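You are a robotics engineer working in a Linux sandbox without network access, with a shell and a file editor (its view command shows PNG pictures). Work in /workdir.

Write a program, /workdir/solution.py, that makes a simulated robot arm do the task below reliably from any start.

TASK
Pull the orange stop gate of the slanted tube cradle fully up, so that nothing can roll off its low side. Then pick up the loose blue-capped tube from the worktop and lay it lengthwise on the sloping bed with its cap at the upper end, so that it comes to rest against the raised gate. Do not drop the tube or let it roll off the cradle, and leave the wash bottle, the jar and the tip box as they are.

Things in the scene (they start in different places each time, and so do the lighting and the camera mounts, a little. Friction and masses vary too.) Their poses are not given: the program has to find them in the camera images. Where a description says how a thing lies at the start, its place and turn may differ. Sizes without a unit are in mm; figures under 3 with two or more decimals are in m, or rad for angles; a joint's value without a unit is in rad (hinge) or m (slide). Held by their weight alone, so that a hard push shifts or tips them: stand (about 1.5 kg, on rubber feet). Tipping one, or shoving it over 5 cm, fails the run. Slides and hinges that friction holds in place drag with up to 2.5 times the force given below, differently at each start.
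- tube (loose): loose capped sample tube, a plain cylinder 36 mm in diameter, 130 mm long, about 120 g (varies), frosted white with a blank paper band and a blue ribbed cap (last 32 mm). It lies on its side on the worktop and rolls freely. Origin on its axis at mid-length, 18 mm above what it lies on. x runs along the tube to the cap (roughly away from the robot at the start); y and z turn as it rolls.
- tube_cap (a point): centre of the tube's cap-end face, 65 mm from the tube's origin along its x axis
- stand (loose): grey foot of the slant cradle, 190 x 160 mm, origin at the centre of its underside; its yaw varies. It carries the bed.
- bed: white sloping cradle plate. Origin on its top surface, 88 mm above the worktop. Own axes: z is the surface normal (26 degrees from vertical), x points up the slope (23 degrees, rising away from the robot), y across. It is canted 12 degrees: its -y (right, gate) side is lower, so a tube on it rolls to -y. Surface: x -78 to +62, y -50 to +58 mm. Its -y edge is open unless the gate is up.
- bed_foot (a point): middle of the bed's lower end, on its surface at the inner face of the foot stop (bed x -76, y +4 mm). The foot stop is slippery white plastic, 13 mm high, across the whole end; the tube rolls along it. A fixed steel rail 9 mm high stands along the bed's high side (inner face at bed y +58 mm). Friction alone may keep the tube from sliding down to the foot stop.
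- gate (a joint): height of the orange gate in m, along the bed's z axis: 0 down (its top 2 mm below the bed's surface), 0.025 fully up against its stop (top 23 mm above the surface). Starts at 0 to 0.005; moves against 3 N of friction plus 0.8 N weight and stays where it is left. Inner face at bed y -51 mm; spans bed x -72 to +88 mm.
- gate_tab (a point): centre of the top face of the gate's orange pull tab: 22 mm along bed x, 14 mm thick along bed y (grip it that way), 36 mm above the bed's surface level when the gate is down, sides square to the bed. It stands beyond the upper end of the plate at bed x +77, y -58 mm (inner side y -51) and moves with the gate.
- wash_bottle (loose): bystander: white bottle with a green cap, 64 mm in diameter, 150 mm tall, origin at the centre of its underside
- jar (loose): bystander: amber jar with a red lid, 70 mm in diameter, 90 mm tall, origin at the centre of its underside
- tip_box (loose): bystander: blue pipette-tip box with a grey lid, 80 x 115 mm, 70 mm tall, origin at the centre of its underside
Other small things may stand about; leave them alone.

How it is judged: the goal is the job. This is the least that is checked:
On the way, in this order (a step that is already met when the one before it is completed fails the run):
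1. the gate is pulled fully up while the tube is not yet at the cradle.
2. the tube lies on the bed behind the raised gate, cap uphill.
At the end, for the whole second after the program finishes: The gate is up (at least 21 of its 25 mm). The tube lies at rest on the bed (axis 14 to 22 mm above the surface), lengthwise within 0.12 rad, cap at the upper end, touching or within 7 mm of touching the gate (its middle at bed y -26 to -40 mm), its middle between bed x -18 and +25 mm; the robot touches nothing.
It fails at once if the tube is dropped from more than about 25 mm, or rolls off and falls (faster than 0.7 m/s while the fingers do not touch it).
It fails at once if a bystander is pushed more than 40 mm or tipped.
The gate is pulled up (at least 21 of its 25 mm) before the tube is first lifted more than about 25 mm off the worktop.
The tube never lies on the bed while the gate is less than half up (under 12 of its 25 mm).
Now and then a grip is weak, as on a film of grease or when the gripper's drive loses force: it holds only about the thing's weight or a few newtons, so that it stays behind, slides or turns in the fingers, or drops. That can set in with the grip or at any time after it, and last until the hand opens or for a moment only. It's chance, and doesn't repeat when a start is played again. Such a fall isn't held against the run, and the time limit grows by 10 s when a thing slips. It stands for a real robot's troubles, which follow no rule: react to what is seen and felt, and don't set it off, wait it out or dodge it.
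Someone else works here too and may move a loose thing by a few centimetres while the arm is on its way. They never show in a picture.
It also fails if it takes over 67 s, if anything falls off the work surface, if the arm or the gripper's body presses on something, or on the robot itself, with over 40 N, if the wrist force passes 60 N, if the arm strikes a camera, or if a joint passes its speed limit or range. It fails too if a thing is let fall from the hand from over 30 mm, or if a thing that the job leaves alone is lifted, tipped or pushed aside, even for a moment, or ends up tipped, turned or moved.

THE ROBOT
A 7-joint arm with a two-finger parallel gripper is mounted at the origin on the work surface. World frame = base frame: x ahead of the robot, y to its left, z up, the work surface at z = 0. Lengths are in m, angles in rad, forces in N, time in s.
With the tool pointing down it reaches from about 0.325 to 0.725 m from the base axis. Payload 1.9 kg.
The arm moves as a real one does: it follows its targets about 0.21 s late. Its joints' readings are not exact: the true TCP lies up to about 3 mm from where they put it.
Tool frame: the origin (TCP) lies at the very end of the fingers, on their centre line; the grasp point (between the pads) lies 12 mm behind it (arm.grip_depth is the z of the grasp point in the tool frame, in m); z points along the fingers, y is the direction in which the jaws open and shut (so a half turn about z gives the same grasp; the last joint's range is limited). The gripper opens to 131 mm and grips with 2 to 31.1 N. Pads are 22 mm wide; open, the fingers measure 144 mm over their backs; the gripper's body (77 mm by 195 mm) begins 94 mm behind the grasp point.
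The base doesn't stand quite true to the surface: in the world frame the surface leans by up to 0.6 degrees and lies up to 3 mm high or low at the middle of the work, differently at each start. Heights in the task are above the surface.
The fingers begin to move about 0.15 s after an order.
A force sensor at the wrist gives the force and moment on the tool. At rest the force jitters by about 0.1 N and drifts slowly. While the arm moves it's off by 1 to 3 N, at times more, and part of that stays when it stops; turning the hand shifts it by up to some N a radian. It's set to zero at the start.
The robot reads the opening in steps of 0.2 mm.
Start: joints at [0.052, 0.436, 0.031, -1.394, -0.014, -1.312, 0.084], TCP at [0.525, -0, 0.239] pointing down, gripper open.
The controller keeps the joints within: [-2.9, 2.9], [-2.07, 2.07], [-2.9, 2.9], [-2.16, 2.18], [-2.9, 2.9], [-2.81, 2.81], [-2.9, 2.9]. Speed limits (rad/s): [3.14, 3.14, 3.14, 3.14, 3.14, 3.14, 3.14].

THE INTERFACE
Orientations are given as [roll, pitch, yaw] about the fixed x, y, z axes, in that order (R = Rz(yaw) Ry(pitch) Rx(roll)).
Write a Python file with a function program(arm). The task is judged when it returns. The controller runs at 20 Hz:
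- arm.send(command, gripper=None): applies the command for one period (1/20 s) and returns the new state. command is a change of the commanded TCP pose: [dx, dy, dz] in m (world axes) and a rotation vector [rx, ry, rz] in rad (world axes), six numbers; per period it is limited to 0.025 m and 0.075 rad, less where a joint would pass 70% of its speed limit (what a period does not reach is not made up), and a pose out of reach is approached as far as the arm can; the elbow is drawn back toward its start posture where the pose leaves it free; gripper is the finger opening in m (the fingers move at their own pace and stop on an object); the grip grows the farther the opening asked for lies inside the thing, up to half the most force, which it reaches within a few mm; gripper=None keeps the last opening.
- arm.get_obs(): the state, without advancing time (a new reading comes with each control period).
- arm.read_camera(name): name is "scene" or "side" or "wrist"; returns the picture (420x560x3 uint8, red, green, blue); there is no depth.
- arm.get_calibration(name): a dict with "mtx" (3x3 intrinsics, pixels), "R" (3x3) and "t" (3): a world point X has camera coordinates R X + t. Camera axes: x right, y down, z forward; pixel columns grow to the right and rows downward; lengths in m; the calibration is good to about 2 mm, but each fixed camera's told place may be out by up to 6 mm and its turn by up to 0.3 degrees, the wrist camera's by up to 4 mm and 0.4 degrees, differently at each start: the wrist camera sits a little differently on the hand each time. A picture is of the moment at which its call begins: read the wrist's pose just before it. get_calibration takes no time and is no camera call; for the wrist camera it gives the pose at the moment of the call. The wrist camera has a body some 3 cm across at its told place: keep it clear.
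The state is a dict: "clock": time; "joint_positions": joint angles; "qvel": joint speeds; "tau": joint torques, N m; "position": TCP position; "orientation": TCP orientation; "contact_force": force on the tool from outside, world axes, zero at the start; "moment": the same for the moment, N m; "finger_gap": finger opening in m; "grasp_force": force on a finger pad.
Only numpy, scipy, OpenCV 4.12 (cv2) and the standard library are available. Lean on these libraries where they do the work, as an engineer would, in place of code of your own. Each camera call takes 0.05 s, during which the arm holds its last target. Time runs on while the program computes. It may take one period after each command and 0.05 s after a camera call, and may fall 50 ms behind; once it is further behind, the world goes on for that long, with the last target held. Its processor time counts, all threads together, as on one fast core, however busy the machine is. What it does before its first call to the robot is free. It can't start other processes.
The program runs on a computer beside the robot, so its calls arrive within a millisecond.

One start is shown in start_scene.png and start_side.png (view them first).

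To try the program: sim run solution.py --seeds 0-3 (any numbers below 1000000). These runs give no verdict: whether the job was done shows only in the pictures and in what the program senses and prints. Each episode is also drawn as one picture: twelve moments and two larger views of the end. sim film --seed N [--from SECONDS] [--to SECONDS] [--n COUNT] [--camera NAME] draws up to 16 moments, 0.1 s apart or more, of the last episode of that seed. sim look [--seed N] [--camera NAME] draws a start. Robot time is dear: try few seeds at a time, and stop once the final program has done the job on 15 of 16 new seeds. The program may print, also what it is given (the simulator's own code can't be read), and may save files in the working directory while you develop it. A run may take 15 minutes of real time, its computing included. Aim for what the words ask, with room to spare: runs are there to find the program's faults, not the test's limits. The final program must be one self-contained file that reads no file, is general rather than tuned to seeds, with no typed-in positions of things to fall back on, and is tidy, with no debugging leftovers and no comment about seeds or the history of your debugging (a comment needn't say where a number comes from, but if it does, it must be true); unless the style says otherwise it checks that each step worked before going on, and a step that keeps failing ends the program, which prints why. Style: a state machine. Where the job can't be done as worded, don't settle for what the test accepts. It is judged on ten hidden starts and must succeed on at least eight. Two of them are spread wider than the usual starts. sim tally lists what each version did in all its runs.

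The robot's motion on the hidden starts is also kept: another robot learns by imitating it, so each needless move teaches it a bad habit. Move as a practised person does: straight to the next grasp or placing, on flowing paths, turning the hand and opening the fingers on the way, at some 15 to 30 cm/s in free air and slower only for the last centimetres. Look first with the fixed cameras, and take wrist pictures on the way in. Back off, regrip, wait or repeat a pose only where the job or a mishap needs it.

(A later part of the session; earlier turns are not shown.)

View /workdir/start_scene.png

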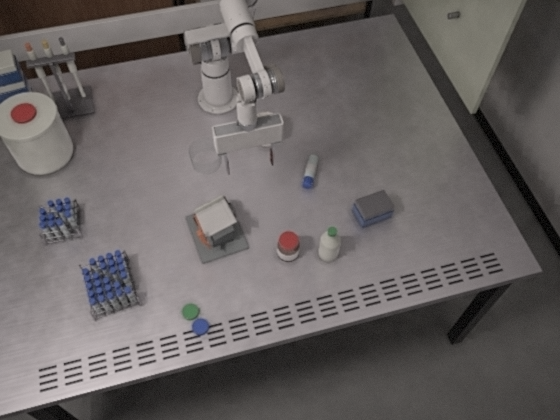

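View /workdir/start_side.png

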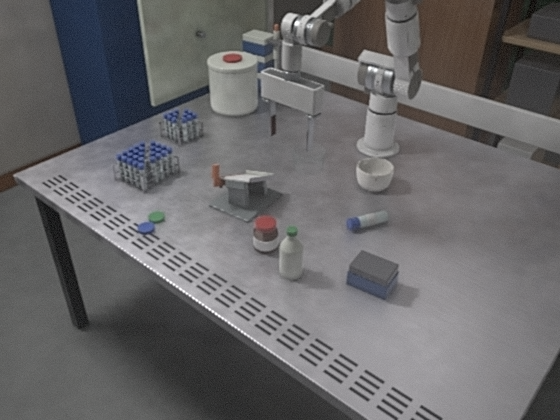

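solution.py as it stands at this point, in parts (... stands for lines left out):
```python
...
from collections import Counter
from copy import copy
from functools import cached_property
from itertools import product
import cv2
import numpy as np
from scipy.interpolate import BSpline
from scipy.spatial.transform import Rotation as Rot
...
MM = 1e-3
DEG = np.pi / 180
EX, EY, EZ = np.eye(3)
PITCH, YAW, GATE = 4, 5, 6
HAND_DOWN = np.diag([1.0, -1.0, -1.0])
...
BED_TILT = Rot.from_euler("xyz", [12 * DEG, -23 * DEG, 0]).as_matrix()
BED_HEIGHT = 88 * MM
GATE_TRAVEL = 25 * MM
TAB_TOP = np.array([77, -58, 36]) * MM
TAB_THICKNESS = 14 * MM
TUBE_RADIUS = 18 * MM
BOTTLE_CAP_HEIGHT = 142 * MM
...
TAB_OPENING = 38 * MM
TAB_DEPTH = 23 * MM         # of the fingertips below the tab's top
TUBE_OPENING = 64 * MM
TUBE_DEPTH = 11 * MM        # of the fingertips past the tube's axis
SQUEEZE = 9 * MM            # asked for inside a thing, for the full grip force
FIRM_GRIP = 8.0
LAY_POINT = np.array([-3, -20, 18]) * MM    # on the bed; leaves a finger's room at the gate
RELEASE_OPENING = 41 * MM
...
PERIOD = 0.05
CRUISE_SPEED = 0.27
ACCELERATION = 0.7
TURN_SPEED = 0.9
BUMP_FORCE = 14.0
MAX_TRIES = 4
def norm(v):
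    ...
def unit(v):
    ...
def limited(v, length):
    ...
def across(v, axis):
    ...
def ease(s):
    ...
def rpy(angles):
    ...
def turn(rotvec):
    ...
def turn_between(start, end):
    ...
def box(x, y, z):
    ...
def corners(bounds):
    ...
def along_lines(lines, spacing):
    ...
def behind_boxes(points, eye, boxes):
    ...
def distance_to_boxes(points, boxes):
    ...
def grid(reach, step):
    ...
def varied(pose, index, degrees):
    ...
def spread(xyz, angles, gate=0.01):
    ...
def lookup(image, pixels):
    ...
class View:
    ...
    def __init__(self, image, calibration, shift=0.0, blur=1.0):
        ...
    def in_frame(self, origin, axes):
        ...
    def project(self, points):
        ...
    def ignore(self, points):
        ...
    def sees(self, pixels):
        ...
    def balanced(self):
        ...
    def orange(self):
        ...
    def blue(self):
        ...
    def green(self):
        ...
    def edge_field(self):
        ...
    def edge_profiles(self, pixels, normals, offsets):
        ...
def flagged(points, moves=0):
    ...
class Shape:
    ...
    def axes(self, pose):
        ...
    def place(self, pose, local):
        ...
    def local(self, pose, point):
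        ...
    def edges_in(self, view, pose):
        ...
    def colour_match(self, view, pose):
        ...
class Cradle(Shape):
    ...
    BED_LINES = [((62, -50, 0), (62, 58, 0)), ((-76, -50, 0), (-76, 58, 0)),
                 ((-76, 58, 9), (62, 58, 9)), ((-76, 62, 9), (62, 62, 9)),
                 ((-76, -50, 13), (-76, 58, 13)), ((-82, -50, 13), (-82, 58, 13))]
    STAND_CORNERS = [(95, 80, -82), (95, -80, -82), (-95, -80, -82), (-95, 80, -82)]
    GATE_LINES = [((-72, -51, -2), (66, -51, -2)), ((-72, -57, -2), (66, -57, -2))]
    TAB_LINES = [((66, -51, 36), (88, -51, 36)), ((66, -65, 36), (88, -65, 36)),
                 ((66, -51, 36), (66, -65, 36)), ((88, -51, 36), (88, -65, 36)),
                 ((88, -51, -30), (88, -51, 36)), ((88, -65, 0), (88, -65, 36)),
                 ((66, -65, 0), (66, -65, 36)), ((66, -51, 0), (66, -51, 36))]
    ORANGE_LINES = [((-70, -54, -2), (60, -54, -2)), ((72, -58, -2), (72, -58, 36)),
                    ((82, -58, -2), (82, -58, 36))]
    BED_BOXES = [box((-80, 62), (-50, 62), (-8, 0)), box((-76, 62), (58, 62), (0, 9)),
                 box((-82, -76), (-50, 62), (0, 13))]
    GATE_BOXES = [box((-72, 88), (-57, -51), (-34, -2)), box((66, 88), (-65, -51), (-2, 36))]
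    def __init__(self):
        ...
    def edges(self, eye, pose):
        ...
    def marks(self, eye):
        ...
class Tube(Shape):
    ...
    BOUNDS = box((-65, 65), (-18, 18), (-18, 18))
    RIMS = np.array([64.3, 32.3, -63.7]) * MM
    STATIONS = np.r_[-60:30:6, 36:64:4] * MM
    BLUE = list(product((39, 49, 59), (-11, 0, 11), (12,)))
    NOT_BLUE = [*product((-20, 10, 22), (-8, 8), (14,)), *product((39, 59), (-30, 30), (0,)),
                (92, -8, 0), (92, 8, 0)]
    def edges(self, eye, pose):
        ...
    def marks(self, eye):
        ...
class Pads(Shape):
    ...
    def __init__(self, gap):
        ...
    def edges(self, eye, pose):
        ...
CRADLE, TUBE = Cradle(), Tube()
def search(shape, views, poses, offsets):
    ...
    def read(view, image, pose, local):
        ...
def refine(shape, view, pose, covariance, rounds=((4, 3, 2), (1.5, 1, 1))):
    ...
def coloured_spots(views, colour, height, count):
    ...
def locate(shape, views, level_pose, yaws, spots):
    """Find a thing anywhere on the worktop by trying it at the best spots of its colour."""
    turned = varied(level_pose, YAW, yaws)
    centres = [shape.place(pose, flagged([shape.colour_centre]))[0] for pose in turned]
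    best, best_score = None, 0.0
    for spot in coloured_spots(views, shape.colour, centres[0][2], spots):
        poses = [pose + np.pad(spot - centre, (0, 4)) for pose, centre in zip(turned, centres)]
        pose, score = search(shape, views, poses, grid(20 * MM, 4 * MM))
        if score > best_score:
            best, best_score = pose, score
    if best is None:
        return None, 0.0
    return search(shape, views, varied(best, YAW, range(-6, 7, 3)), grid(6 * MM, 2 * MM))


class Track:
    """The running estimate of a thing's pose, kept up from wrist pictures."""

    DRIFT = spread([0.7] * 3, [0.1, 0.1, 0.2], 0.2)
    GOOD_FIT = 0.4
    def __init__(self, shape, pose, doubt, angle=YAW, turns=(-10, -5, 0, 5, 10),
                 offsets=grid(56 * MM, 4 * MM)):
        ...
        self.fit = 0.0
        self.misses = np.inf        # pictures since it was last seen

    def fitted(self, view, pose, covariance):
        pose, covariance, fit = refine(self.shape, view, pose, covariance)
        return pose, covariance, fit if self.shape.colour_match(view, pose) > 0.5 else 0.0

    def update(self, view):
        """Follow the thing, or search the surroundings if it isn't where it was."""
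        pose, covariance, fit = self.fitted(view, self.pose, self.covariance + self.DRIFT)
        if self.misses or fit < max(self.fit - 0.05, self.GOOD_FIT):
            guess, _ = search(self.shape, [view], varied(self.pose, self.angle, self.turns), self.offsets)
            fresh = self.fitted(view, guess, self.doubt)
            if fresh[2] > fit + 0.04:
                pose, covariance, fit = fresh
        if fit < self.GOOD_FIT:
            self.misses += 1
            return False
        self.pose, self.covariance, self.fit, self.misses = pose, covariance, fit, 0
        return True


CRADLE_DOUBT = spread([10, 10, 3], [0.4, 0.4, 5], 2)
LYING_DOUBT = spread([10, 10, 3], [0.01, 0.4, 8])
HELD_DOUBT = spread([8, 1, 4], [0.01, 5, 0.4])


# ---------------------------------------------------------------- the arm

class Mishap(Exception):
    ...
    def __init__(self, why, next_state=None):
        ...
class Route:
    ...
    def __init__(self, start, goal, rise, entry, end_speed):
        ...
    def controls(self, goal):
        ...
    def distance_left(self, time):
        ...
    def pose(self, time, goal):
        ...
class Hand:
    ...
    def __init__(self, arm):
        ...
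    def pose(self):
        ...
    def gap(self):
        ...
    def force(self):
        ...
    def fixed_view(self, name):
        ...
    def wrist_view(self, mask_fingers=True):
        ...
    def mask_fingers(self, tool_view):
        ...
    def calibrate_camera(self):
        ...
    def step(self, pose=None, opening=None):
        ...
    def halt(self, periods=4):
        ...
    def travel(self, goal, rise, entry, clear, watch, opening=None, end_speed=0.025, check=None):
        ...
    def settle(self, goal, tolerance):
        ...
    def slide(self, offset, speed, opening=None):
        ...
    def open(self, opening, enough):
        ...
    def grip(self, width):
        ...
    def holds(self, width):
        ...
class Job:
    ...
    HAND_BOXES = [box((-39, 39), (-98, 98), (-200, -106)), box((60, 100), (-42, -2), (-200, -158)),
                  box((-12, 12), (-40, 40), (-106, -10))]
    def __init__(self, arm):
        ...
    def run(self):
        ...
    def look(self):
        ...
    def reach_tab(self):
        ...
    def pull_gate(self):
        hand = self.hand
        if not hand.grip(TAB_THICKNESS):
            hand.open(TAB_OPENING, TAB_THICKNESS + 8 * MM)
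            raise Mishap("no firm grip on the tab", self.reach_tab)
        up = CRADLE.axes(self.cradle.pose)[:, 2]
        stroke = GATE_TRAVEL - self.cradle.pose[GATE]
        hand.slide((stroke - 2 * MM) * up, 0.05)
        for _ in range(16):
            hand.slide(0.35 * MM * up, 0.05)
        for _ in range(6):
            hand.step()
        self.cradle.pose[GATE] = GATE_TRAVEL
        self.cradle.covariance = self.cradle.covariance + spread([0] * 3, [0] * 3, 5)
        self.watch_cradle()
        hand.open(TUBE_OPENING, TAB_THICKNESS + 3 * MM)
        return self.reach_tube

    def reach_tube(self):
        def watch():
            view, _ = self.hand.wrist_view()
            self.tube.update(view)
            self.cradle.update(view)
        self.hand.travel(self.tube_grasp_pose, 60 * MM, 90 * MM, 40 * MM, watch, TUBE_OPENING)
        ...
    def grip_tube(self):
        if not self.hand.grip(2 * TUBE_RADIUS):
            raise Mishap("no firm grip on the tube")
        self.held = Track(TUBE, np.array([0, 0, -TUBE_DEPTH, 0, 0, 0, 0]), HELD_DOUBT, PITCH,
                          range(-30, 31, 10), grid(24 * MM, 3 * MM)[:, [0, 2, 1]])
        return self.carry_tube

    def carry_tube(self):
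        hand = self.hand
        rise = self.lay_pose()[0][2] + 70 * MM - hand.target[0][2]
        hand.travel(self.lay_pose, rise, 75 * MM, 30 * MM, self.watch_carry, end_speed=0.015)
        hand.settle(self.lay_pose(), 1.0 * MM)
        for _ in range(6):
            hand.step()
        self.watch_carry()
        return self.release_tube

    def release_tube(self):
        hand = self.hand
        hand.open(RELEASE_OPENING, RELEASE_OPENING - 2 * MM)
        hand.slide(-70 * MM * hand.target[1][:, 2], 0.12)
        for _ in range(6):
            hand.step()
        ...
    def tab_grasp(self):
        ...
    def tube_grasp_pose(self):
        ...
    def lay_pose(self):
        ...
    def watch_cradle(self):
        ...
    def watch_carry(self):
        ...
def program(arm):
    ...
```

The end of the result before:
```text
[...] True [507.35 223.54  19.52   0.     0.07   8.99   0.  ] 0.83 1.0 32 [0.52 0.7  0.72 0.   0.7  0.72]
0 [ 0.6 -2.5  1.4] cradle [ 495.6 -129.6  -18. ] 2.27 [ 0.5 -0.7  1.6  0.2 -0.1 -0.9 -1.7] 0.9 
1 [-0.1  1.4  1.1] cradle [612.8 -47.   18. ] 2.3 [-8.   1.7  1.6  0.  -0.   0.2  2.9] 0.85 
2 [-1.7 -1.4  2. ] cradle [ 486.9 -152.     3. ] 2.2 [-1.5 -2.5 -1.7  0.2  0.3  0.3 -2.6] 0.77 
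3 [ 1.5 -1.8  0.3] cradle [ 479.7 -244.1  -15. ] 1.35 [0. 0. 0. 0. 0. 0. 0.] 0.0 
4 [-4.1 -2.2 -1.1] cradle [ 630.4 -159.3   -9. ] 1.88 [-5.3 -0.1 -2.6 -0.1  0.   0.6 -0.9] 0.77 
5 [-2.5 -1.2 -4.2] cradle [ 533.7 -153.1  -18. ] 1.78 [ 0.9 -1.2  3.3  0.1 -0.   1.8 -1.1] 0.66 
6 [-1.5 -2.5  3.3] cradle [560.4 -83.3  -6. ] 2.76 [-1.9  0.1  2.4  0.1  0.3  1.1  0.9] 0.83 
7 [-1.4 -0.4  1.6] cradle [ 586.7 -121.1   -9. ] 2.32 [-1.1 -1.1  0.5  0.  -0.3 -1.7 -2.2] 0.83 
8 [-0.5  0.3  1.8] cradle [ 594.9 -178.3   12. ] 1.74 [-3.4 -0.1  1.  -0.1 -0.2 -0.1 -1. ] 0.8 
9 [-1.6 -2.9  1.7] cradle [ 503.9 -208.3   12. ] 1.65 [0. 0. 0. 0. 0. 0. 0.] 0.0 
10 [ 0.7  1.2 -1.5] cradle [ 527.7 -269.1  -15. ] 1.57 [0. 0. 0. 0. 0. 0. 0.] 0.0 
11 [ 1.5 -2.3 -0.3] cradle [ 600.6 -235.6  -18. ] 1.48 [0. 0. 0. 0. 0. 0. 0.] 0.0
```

```bash
cd /workdir; python3 - <<'E'
s=open('solution.py').read()
a=s.index('    def update(self, view):');b=s.index('CRADLE_DOUBT =')
s=s[:a]+'''    def update(self, view):
        """Follow the thing, unless a search of the surroundings finds that it has been moved."""
        self.misses += 1
        if view.sees(self.shape.edges_in(view, self.pose)[1]).mean() < 0.4:
            return False
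        pose, covariance, fit = self.fitted(view, self.pose, self.covariance + self.DRIFT)
        guess, _ = search(self.shape, [view], varied(self.pose, self.angle, self.turns), self.offsets)
        fresh = self.fitted(view, guess, self.doubt)
        if fresh[2] > max(fit, self.GOOD_FIT) + 0.04:
            pose, covariance, fit = fresh
        if fit < self.GOOD_FIT:
            return False
        self.pose, self.covariance, self.fit, self.misses = pose, covariance, fit, 0
        return True


'''+s[b:]
s=s.replace("GOOD_FIT = 0.4","GOOD_FIT = 0.62")
open('solution.py','w').write(s)
E
cat > harness.py <<'E'
"""Dev wrapper: runs solution.py and records everything."""
import pickle, time, types, numpy as np
sol=types.ModuleType('sol');exec(compile(open('solution.py').read(),'solution.py','exec'),sol.__dict__)
U=np.array([1e3]*3+[1/sol.DEG]*3+[1e3])
class Rec:
    def __init__(s,arm): s.arm=arm;s.log=[];s.pics=[];s.ev=[];s.job=None;s.st='';s.fault=None
    def get_obs(s): return s.arm.get_obs()
    def get_calibration(s,n): return s.arm.get_calibration(n)
    def read_camera(s,n):
        o=s.arm.get_obs();k=s.arm.get_calibration(n);im=s.arm.read_camera(n);s.pics.append((n,o,k,im,s.st));return im
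    def send(s,c,g=None):
        if s.fault: c,g=s.fault(s,c,g)
        o=s.arm.send(c,g);s.log.append((s.st,o,s.job.hand.target,g));return o
def run(arm,fault=None,setup=None):
    r=Rec(arm);r.fault=fault
    up=sol.Track.update
    def update(t,v):
        ok=up(t,v);n=[k for k in('cradle','tube','held') if getattr(r.job,k,None) is t] or ['other']
        r.ev.append((r.pics[-1][1]['clock'],r.st,n[0],ok,t.pose*U,t.fit,len(r.pics)-1));return ok
    sol.Track.update=update
    job=sol.Job(r);r.job=job
    def wrap(n):
        f=getattr(job,n)
        def g():
            r.st=n;line.append(f"{n}@{arm.get_obs()['clock']:.1f}");return f()
        g.__name__=n;setattr(job,n,g)
    line=[]
    for n in('look','reach_tab','grip_tab','pull_gate','check_gate','reach_tube','grip_tube','carry_tube','lay_tube','release_tube','check_result','find_tube','free_tube','find_cradle'):
        if hasattr(job,n): wrap(n)
    if setup: setup(r,sol)
    try: job.run()
    finally:
        sol.Track.update=up
        print(' '.join(line),'end',round(arm.get_obs()['clock'],1))
        r.read_camera('wrist')
        f=f'data/r_{int(time.time()*1000)}.pk';pickle.dump((r.log,r.pics,r.ev,job.hand.camera_shift),open(f,'wb'));print(f)
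def program(arm): run(arm)
E
cat > show.py <<'E'
import sys,glob,pickle
from solution import *
np.set_printoptions(precision=1,suppress=True,linewidth=190)
def load(i): return pickle.load(open(sorted(glob.glob('data/r_*'))[i],'rb'))
if __name__=='__main__':
  log,pics,ev,sh=load(int(sys.argv[1]));print('shift',sh*1e3)
  if 'ev' in sys.argv:
    for e in ev: print(round(e[0],2),e[1],e[2],e[3],e[4],round(e[5],2),e[6])
  for st,o,t,g in log:
    if st in sys.argv:
        R=t[1];print(f"{o['clock']:.2f}",st,'tgt',t[0]*1e3,'err(tool)',(o['position']-t[0])@R*1e3,'F',o['contact_force']@R,f"gap {o['finger_gap']*1e3:.1f} gf {o['grasp_force']:.1f}")
E
sim run harness.py --seeds 6; python3 show.py -1 ev pull_gate grip_tube release_tube
```

```text
seed 6: ran (15.02 s, 0.17 s of it while the program computed)
  peaks (forces smoothed over 0.04 s; joint_speed as a share of its limit): {'wrist_N': 11.48, 'joint_speed': 0.33}
  printed:
    Done: the tube lies against the raised gate.
    look@0.0 reach_tab@0.3 pull_gate@2.2 reach_tube@4.6 grip_tube@7.8 carry_tube@8.2 release_tube@12.2 end 13.7
    data/r_1799221898179.pk
seed 6 drawn, picture: /workdir/pics/film_14_6.png
1 run
shift [-1.4 -2.5  3.3]
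0.52 reach_tab cradle True [558.5 -83.5  89.9   0.1   0.4  -4.9   3.7] 0.84 3
0.77 reach_tab cradle True [558.5 -83.5  90.    0.1   0.5  -4.9   3.9] 0.83 4
1.02 reach_tab cradle True [558.3 -83.4  90.4   0.    0.5  -5.    3.8] 0.82 5
1.27 reach_tab cradle True [557.9 -83.6  90.    0.    0.5  -4.9   3.8] 0.88 6
1.52 reach_tab cradle True [557.7 -83.5  89.7  -0.1   0.5  -4.8   3.9] 0.86 7
1.77 reach_tab cradle True [557.5 -83.7  89.9  -0.2   0.5  -4.8   3.9] 0.87 8
2.02 reach_tab cradle True [557.6 -83.8  90.   -0.3   0.6  -4.7   4. ] 0.86 9
4.32 pull_gate cradle False [557.6 -83.8  90.   -0.3   0.6  -4.7  25. ] 0.86 10
4.77 reach_tube tube False [507.1 226.8  18.    0.    0.    9.    0. ] 0.0 11
4.77 reach_tube cradle True [556.7 -86.8  89.4  -0.3   0.6  -4.6  25.2] 0.82 11
5.02 reach_tube tube False [507.1 226.8  18.    0.    0.    9.    0. ] 0.0 12
5.02 reach_tube cradle True [556.6 -87.   89.4  -0.3   0.6  -4.6  25.2] 0.87 12
5.27 reach_tube tube True [505.5 225.4  18.   -0.    0.    7.8   0. ] 0.92 13
5.27 reach_tube cradle True [556.6 -87.   89.5  -0.3   0.6  -4.6  25.3] 0.89 13
5.52 reach_tube tube True [505.4 225.2  18.3   0.   -0.    8.1   0. ] 0.85 14
5.52 reach_tube cradle True [556.9 -87.2  89.5  -0.3   0.6  -4.6  25.3] 0.84 14
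5.77 reach_tube tube True [505.6 225.   18.5  -0.   -0.1   8.2   0. ] 0.88 15
5.77 reach_tube cradle True [557.1 -87.2  90.1  -0.3   0.7  -4.6  25.3] 0.82 15
6.02 reach_tube tube True [505.7 225.2  18.5   0.   -0.1   8.3   0. ] 0.88 16
6.02 reach_tube cradle True [557.1 -87.4  89.9  -0.2   0.6  -4.7  24.9] 0.86 16
6.27 reach_tube tube True [506.1 224.8  18.7   0.   -0.1   8.4   0. ] 0.86 17
6.27 reach_tube cradle False [557.1 -87.4  89.9  -0.2   0.6  -4.7  24.9] 0.86 17
6.52 reach_tube tube True [506.5 224.2  18.9   0.   -0.    8.7   0. ] 0.85 18
6.52 reach_tube cradle False [557.1 -87.4  89.9  -0.2   0.6  -4.7  24.9] 0.86 18
6.77 reach_tube tube True [507.1 223.6  19.2   0.   -0.1   8.6   0. ] 0.83 19
6.77 reach_tube cradle False [557.1 -87.4  89.9  -0.2   0.6  -4.7  24.9] 0.86 19
7.02 reach_tube tube True [507.4 223.4  19.2   0.   -0.    8.9   0. ] 0.82 20
7.02 reach_tube cradle False [557.1 -87.4  89.9  -0.2   0.6  -4.7  24.9] 0.86 20
7.27 reach_tube tube True [507.5 223.2  19.2   0.   -0.    9.    0. ] 0.84 21
7.27 reach_tube cradle False [557.1 -87.4  89.9  -0.2   0.6  -4.7  24.9] 0.86 21
7.52 reach_tube tube True [507.6 223.2  19.3   0.   -0.    9.    0. ] 0.84 22
7.52 reach_tube cradle False [557.1 -87.4  89.9  -0.2   0.6  -4.7  24.9] 0.86 22
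8.37 carry_tube held True [ 0.4  0.6 -9.9  0.   0.2 -0.2  0. ] 0.89 23
8.37 carry_tube cradle False [557.1 -87.4  89.9  -0.2   0.6  -4.7  24.9] 0.86 23
8.62 carry_tube held True [ 0.5  0.7 -9.7  0.   0.4 -0.3  0. ] 0.84 24
8.62 carry_tube cradle False [557.1 -87.4  89.9  -0.2   0.6  -4.7  24.9] 0.86 24
8.87 carry_tube held True [  0.8   0.5 -10.3   0.    0.9  -0.4   0. ] 0.75 25
8.87 carry_tube cradle False [557.1 -87.4  89.9  -0.2   0.6  -4.7  24.9] 0.86 25
9.12 carry_tube held True [  0.9   0.5 -10.7  -0.    1.   -0.5   0. ] 0.74 26
9.12 carry_tube cradle False [557.1 -87.4  89.9  -0.2   0.6  -4.7  24.9] 0.86 26
9.37 carry_tube held True [  1.    0.5 -10.8  -0.    1.2  -0.5   0. ] 0.79 27
9.37 carry_tube cradle False [557.1 -87.4  89.9  -0.2   0.6  -4.7  24.9] 0.86 27
9.62 carry_tube held True [  1.1   0.4 -11.   -0.    1.3  -0.5   0. ] 0.78 28
9.62 carry_tube cradle False [557.1 -87.4  89.9  -0.2   0.6  -4.7  24.9] 0.86 28
9.87 carry_tube held True [  1.1   0.5 -10.7  -0.    1.3  -0.5   0. ] 0.82 29
9.87 carry_tube cradle False [557.1 -87.4  89.9  -0.2   0.6  -4.7  24.9] 0.86 29
10.12 carry_tube held True [  1.1   0.5 -10.8  -0.    1.3  -0.5   0. ] 0.87 30
10.12 carry_tube cradle True [557.1 -87.5  89.4  -0.1   0.7  -4.8  25.1] 0.78 30
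10.37 carry_tube held True [  1.    0.5 -10.8  -0.    1.3  -0.5   0. ] 0.84 31
10.37 carry_tube cradle True [556.7 -87.1  89.6  -0.1   0.8  -4.8  25.1] 0.85 31
10.62 carry_tube held True [  1.1   0.4 -10.9  -0.    1.3  -0.5   0. ] 0.86 32
10.62 carry_tube cradle True [556.8 -87.1  89.7  -0.1   0.8  -4.8  25. ] 0.82 32
10.87 carry_tube held True [  1.1   0.5 -10.9  -0.    1.3  -0.6   0. ] 0.85 33
10.87 carry_tube cradle True [556.7 -87.2  89.9  -0.1   0.8  -4.8  24.9] 0.8 33
11.12 carry_tube held True [  1.1   0.5 -10.6  -0.    1.3  -0.6   0. ] 0.88 34
11.12 carry_tube cradle True [556.7 -87.2  90.   -0.1   0.7  -4.8  24.8] 0.79 34
12.12 carry_tube held True [  0.8   0.6 -10.5  -0.    1.3  -0.5   0. ] 0.86 35
12.12 carry_tube cradle True [556.5 -87.4  90.1  -0.1   0.7  -4.7  24.6] 0.77 35
13.62 release_tube cradle True [556.7 -87.1  89.9  -0.1   0.8  -4.8  24.6] 0.78 36
2.27 pull_gate tgt [ 621.8 -149.5  123.9] err(tool) [ 0.1  1.3 -1.5] F [ 0.4 -0.4 -0.6] gap 38.0 gf 0.0
2.32 pull_gate tgt [ 621.8 -149.5  123.9] err(tool) [ 0.2  1.3 -1.2] F [ 0.6 -0.2 -0.8] gap 38.0 gf 0.0
2.37 pull_gate tgt [ 621.8 -149.5  123.9] err(tool) [ 0.2  1.3 -1. ] F [ 0.2 -0.3 -0.7] gap 38.0 gf 0.0
2.42 pull_gate tgt [ 621.8 -149.5  123.9] err(tool) [ 0.3  1.2 -0.8] F [ 0.5 -0.2 -0.6] gap 33.3 gf 0.0
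2.47 pull_gate tgt [ 621.8 -149.5  123.9] err(tool) [ 0.4  1.  -0.7] F [ 0.6 -0.4 -1. ] gap 24.7 gf 0.0
2.52 pull_gate tgt [ 621.8 -149.5  123.9] err(tool) [ 0.5  0.8 -0.6] F [ 1.4  0.8 -0.8] gap 14.8 gf 1.1
2.57 pull_gate tgt [ 621.8 -149.5  123.9] err(tool) [ 0.5  0.4 -0.6] F [ 0.8 -0.4 -1.7] gap 14.0 gf 15.5
2.62 pull_gate tgt [ 621.8 -149.5  123.9] err(tool) [ 0.5  0.4 -0.5] F [ 0.6 -1.1 -2.4] gap 14.0 gf 15.5
2.67 pull_gate tgt [ 621.7 -149.5  124.2] err(tool) [ 0.5  0.4 -0.2] F [ 0.5 -1.  -2.4] gap 14.0 gf 15.5
2.72 pull_gate tgt [ 621.3 -149.7  125.2] err(tool) [0.5 0.4 0.9] F [ 0.7 -1.4 -2.8] gap 14.0 gf 15.5
2.77 pull_gate tgt [ 620.7 -150.   126.6] err(tool) [0.5 0.4 2.4] F [ 0.6 -1.6 -3. ] gap 14.0 gf 15.5
2.82 pull_gate tgt [ 619.9 -150.3  128.3] err(tool) [0.5 0.4 4.4] F [ 1.  -1.4 -1.9] gap 14.0 gf 15.5
2.87 pull_gate tgt [ 619.  -150.7  130.4] err(tool) [0.5 0.4 6.5] F [ 1.6 -0.7  2.3] gap 14.0 gf 15.5
2.92 pull_gate tgt [ 618.1 -151.1  132.5] err(tool) [0.2 0.5 8.6] F [1.7 0.6 6.5] gap 14.0 gf 15.5
2.97 pull_gate tgt [ 617.2 -151.5  134.6] err(tool) [-1.5  0.9  9.9] F [-0.4  1.1  7. ] gap 14.0 gf 15.6
3.02 pull_gate tgt [ 616.3 -151.9  136.6] err(tool) [-2.8  1.2 10.3] F [-1.2  0.8  6.8] gap 14.0 gf 15.6
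3.07 pull_gate tgt [ 615.6 -152.2  138.4] err(tool) [-3.   1.2 10. ] F [-0.9  0.6  6.5] gap 14.0 gf 15.6
3.12 pull_gate tgt [ 615.  -152.5  139.8] err(tool) [-3.   1.2  9.2] F [-1.6  0.3  6.3] gap 14.0 gf 15.6
3.17 pull_gate tgt [ 614.6 -152.7  140.7] err(tool) [-3.   1.2  7.8] F [-2.1 -0.   6.5] gap 14.0 gf 15.6
3.22 pull_gate tgt [ 614.4 -152.7  141.1] err(tool) [-3.   1.2  6.1] F [-1.9  0.3  6.1] gap 14.0 gf 15.6
3.27 pull_gate tgt [ 614.3 -152.8  141.4] err(tool) [-2.8  1.1  4.7] F [-2.9  0.9  6. ] gap 14.0 gf 15.5
3.32 pull_gate tgt [ 614.1 -152.9  141.7] err(tool) [-2.6  1.   3.6] F [-2.8  0.6  6.3] gap 14.0 gf 15.5
3.37 pull_gate tgt [ 614.  -152.9  142. ] err(tool) [-2.6  1.   3. ] F [-3.3  0.1  6.2] gap 14.0 gf 15.5
3.42 pull_gate tgt [ 613.9 -153.   142.4] err(tool) [-2.5  1.   2.5] F [-3.4 -0.   6. ] gap 14.0 gf 15.5
3.47 pull_gate tgt [ 613.7 -153.   142.7] err(tool) [-2.3  1.   2.2] F [-3.4  0.3  6.3] gap 14.0 gf 15.5
3.52 pull_gate tgt [ 613.6 -153.1  143. ] err(tool) [-2.1  0.9  2. ] F [-3.6  0.7  7. ] gap 14.0 gf 15.5
3.57 pull_gate tgt [ 613.5 -153.2  143.3] err(tool) [-1.9  0.9  1.8] F [-4.   0.6  6.5] gap 14.0 gf 15.5
3.62 pull_gate tgt [ 613.3 -153.2  143.6] err(tool) [-1.7  0.8  1.7] F [-4.1  0.3  6.2] gap 14.0 gf 15.5
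3.67 pull_gate tgt [ 613.2 -153.3  143.9] err(tool) [-1.5  0.8  1.6] F [-4.7  0.3  6.6] gap 13.8 gf 15.5
3.72 pull_gate tgt [ 613.1 -153.3  144.3] err(tool) [-1.4  0.8  1.6] F [-4.6  0.1  6.6] gap 13.8 gf 15.5
3.77 pull_gate tgt [ 612.9 -153.4  144.6] err(tool) [-1.3  0.8  1.5] F [-4.7  0.2  6.1] gap 13.8 gf 15.5
3.82 pull_gate tgt [ 612.8 -153.5  144.9] err(tool) [-1.1  0.8  1.4] F [-4.6  0.4  6.5] gap 13.8 gf 15.5
3.87 pull_gate tgt [ 612.6 -153.5  145.2] err(tool) [-0.9  0.7  1.6] F [-4.6  0.2  8.1] gap 13.8 gf 15.5
3.92 pull_gate tgt [ 612.5 -153.6  145.5] err(tool) [-0.7  0.9  1.7] F [-4.3 -0.   8.8] gap 13.8 gf 15.5
3.97 pull_gate tgt [ 612.4 -153.6  145.8] err(tool) [-0.5  1.5  1.6] F [-4.2  0.1  9.3] gap 14.0 gf 15.6
4.02 pull_gate tgt [ 612.2 -153.7  146.2] err(tool) [-0.6  2.   1.5] F [-4.6  1.1  9.5] gap 14.0 gf 15.6
4.07 pull_gate tgt [ 612.2 -153.7  146.2] err(tool) [-0.5  2.   1.1] F [-4.7  1.   9.3] gap 14.0 gf 15.6
4.12 pull_gate tgt [ 612.2 -153.7  146.2] err(tool) [-0.3  1.8  0.7] F [-4.7  0.8  9.4] gap 14.0 gf 15.6
4.17 pull_gate tgt [ 612.2 -153.7  146.2] err(tool) [-0.2  1.6  0.4] F [-4.4  0.7  9.8] gap 14.0 gf 15.6
4.22 pull_gate tgt [ 612.2 -153.7  146.2] err(tool) [-0.2  1.5  0.2] F [-4.5  0.7  9.5] gap 14.0 gf 15.6
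4.27 pull_gate tgt [ 612.2 -153.7  146.2] err(tool) [-0.2  1.6  0. ] F [-4.2  0.7  9.5] gap 14.0 gf 15.6
4.32 pull_gate tgt [ 612.2 -153.7  146.2] err(tool) [-0.1  1.6 -0.1] F [-4.6  0.8  9.4] gap 14.0 gf 15.6
4.42 pull_gate tgt [ 612.2 -153.7  146.2] err(tool) [ 0.   1.5 -0.3] F [-4.7  0.7  9.6] gap 14.0 gf 15.6
4.47 pull_gate tgt [ 612.2 -153.7  146.2] err(tool) [ 0.   1.5 -0.3] F [-4.6  0.9  9.6] gap 14.0 gf 15.6
4.52 pull_gate tgt [ 612.2 -153.7  146.2] err(tool) [ 0.   1.5 -0.3] F [-4.8  1.   9.3] gap 14.0 gf 15.6
4.57 pull_gate tgt [ 612.2 -153.7  146.2] err(tool) [ 5.   3.2 -2.7] F [ 1.8  0.6 -1.1] gap 18.7 gf 0.0
7.82 grip_tube tgt [507.6 223.2   8.3] err(tool) [-0.1  1.4 -1.8] F [-0.4 -0.1 -0. ] gap 64.0 gf 0.0
7.87 grip_tube tgt [507.6 223.2   8.3] err(tool) [-0.1  1.4 -1.3] F [-0.5 -0.2 -0.5] gap 64.0 gf 0.0
7.92 grip_tube tgt [507.6 223.2   8.3] err(tool) [-0.1  1.4 -1. ] F [-0.5 -0.1 -0.1] gap 64.0 gf 0.0
7.97 grip_tube tgt [507.6 223.2   8.3] err(tool) [-0.1  1.4 -0.8] F [-0.4 -0.  -0.3] gap 59.3 gf 0.0
8.02 grip_tube tgt [507.6 223.2   8.3] err(tool) [-0.2  1.4 -0.6] F [-0.3 -0.2 -0. ] gap 50.7 gf 0.0
8.07 grip_tube tgt [507.6 223.2   8.3] err(tool) [-0.3  1.4 -0.4] F [-0.6  0.   0.1] gap 40.8 gf 0.0
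8.12 grip_tube tgt [507.6 223.2   8.3] err(tool) [-0.4  1.3 -0.3] F [-0.6 -0.2 -0.6] gap 35.7 gf 15.6
8.17 grip_tube tgt [507.6 223.2   8.3] err(tool) [-0.4  1.3 -0.3] F [-0.5 -0.4 -0.9] gap 35.7 gf 15.6
12.22 release_tube tgt [ 549.7 -105.8   90.8] err(tool) [ 0.2  1.7 -0.2] F [ 0.2  0.3 -1.4] gap 35.7 gf 15.5
12.27 release_tube tgt [ 549.7 -105.8   90.8] err(tool) [ 0.2  1.6 -0.3] F [ 0.1  0.3 -1.5] gap 35.7 gf 15.5
12.32 release_tube tgt [ 549.7 -105.8   90.8] err(tool) [ 0.2  1.5 -0.3] F [ 0.3  0.4 -1.3] gap 35.7 gf 15.5
12.37 release_tube tgt [ 549.7 -105.8   90.8] err(tool) [ 0.1  1.1 -0.1] F [ 0.6  0.6 -0.8] gap 38.7 gf 0.3
12.42 release_tube tgt [ 549.7 -105.8   90.8] err(tool) [-0.1  0.7 -0. ] F [ 0.2 -0.2 -1. ] gap 40.2 gf 0.1
12.47 release_tube tgt [ 549.5 -105.9   91.3] err(tool) [-0.   0.9  0.5] F [ 0.5 -0.1 -0.8] gap 40.8 gf 0.1
12.52 release_tube tgt [ 548.9 -106.2   93. ] err(tool) [0.1 1.  2.1] F [ 0.5 -0.  -0.6] gap 41.0 gf 0.0
12.57 release_tube tgt [ 547.9 -106.7   95.5] err(tool) [0.2 1.1 4.6] F [ 0.6 -0.2 -0.7] gap 41.0 gf 0.0
12.62 release_tube tgt [ 546.5 -107.3   98.9] err(tool) [0.3 1.1 7.5] F [ 1.3  0.8 -0.7] gap 41.0 gf 0.0
12.67 release_tube tgt [ 544.9 -108.1  102.8] err(tool) [ 0.2  0.9 10.4] F [-0.1  0.4 -0.9] gap 41.0 gf 0.1
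12.72 release_tube tgt [ 543.1 -109.   107.4] err(tool) [ 0.2  0.6 13.3] F [-0.7 -0.4 -0.6] gap 41.0 gf 0.1
12.77 release_tube tgt [ 541.1 -109.9  112.3] err(tool) [ 0.3  0.4 15.7] F [ 0.3  0.3 -0.7] gap 41.0 gf 0.1
12.82 release_tube tgt [ 539.1 -110.9  117.5] err(tool) [ 0.3  0.7 17.5] F [-0.9 -0.4 -1.3] gap 41.0 gf 0.0
12.87 release_tube tgt [ 537.  -112.   122.8] err(tool) [ 0.3  0.9 19. ] F [-1.3 -0.5 -1.6] gap 41.0 gf 0.0
12.92 release_tube tgt [ 534.8 -113.   128.1] err(tool) [ 0.2  1.  20. ] F [ 0.2 -0.1 -1.2] gap 41.0 gf 0.0
12.97 release_tube tgt [ 532.8 -114.   133.2] err(tool) [-0.   1.  20.6] F [ 0.2  0.5 -0.9] gap 41.0 gf 0.0
13.02 release_tube tgt [ 530.8 -114.9  138.2] err(tool) [-0.2  1.  20.7] F [0.5 0.2 0.3] gap 41.0 gf 0.0
13.07 release_tube tgt [ 529.  -115.8  142.7] err(tool) [-0.   1.1 20.2] F [1.7 1.  0.2] gap 41.0 gf 0.0
13.12 release_tube tgt [ 527.4 -116.6  146.7] err(tool) [ 0.3  1.2 19.1] F [ 1.  -1.2 -0.7] gap 41.0 gf 0.0
13.17 release_tube tgt [ 526.1 -117.2  150. ] err(tool) [ 0.4  1.3 17.4] F [ 1.4 -1.1  0.1] gap 41.0 gf 0.0
13.22 release_tube tgt [ 525.  -117.7  152.6] err(tool) [ 0.5  1.3 15.3] F [ 0.9 -0.5  0.1] gap 41.0 gf 0.0
13.27 release_tube tgt [ 524.4 -118.   154.2] err(tool) [ 0.6  1.3 12.6] F [-0.3  0.3 -0.1] gap 41.0 gf 0.0
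13.32 release_tube tgt [ 524.2 -118.1  154.7] err(tool) [0.6 1.4 9.4] F [ 0.5  1.3 -0.1] gap 41.0 gf 0.0
13.37 release_tube tgt [ 524.2 -118.1  154.7] err(tool) [0.6 1.4 6.3] F [ 0.2  0.4 -1.1] gap 41.0 gf 0.0
13.42 release_tube tgt [ 524.2 -118.1  154.7] err(tool) [0.5 1.4 4. ] F [-0.4  0.  -1. ] gap 41.0 gf 0.0
13.47 release_tube tgt [ 524.2 -118.1  154.7] err(tool) [0.4 1.3 2.5] F [ 0.2 -0.  -0.9] gap 41.0 gf 0.0
13.52 release_tube tgt [ 524.2 -118.1  154.7] err(tool) [0.2 1.2 1.7] F [ 0.2 -0.6 -0.2] gap 41.0 gf 0.0
13.57 release_tube tgt [ 524.2 -118.1  154.7] err(tool) [0.1 1.2 1.1] F [ 0.5 -0.1 -0.9] gap 41.0 gf 0.0
13.62 release_tube tgt [ 524.2 -118.1  154.7] err(tool) [0.  1.2 0.7] F [ 0.4 -0.3 -0.6] gap 41.0 gf 0.0
```

View /workdir/pics/film_14_6.png

```bash
cd /workdir; cat > pics.py <<'E'
from show import *
log,pics,ev,sh=load(int(sys.argv[1]));ids=[int(a) for a in sys.argv[2:]]
U=np.array([1e3]*3+[1/DEG]*3+[1e3]);out=[]
for i in ids:
    n,o,k,im,st=pics[i];R=rpy(o['orientation']);v=View(im,k,R@sh if n=='wrist' else 0.);im=cv2.convertScaleAbs(im,alpha=1.25)
    for e in ev:
        if e[6]==i%len(pics):
            shape=CRADLE if e[2]=='cradle' else TUBE;vv=v.in_frame(o['position'],R) if e[2]=='held' else v
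            for u in shape.edges_in(vv,e[4]/U)[1]: cv2.circle(im,tuple((u.clip(-999,999)*16).round().astype(int)),12,(0,255,0) if e[3] else (255,0,0),-1,cv2.LINE_AA,4)
    cv2.putText(im,f"{i} {st} {o['clock']:.1f}",(5,15),0,.5,(255,255,0));out.append(im)
while len(out)%3: out.append(out[0]*0)
cv2.imwrite('m.png',np.vstack([np.hstack(out[j:j+3]) for j in range(0,len(out),3)])[...,::-1])
E
python3 pics.py -1 9 10 11 13 22 26 32 35 36
```

View /workdir/m.png

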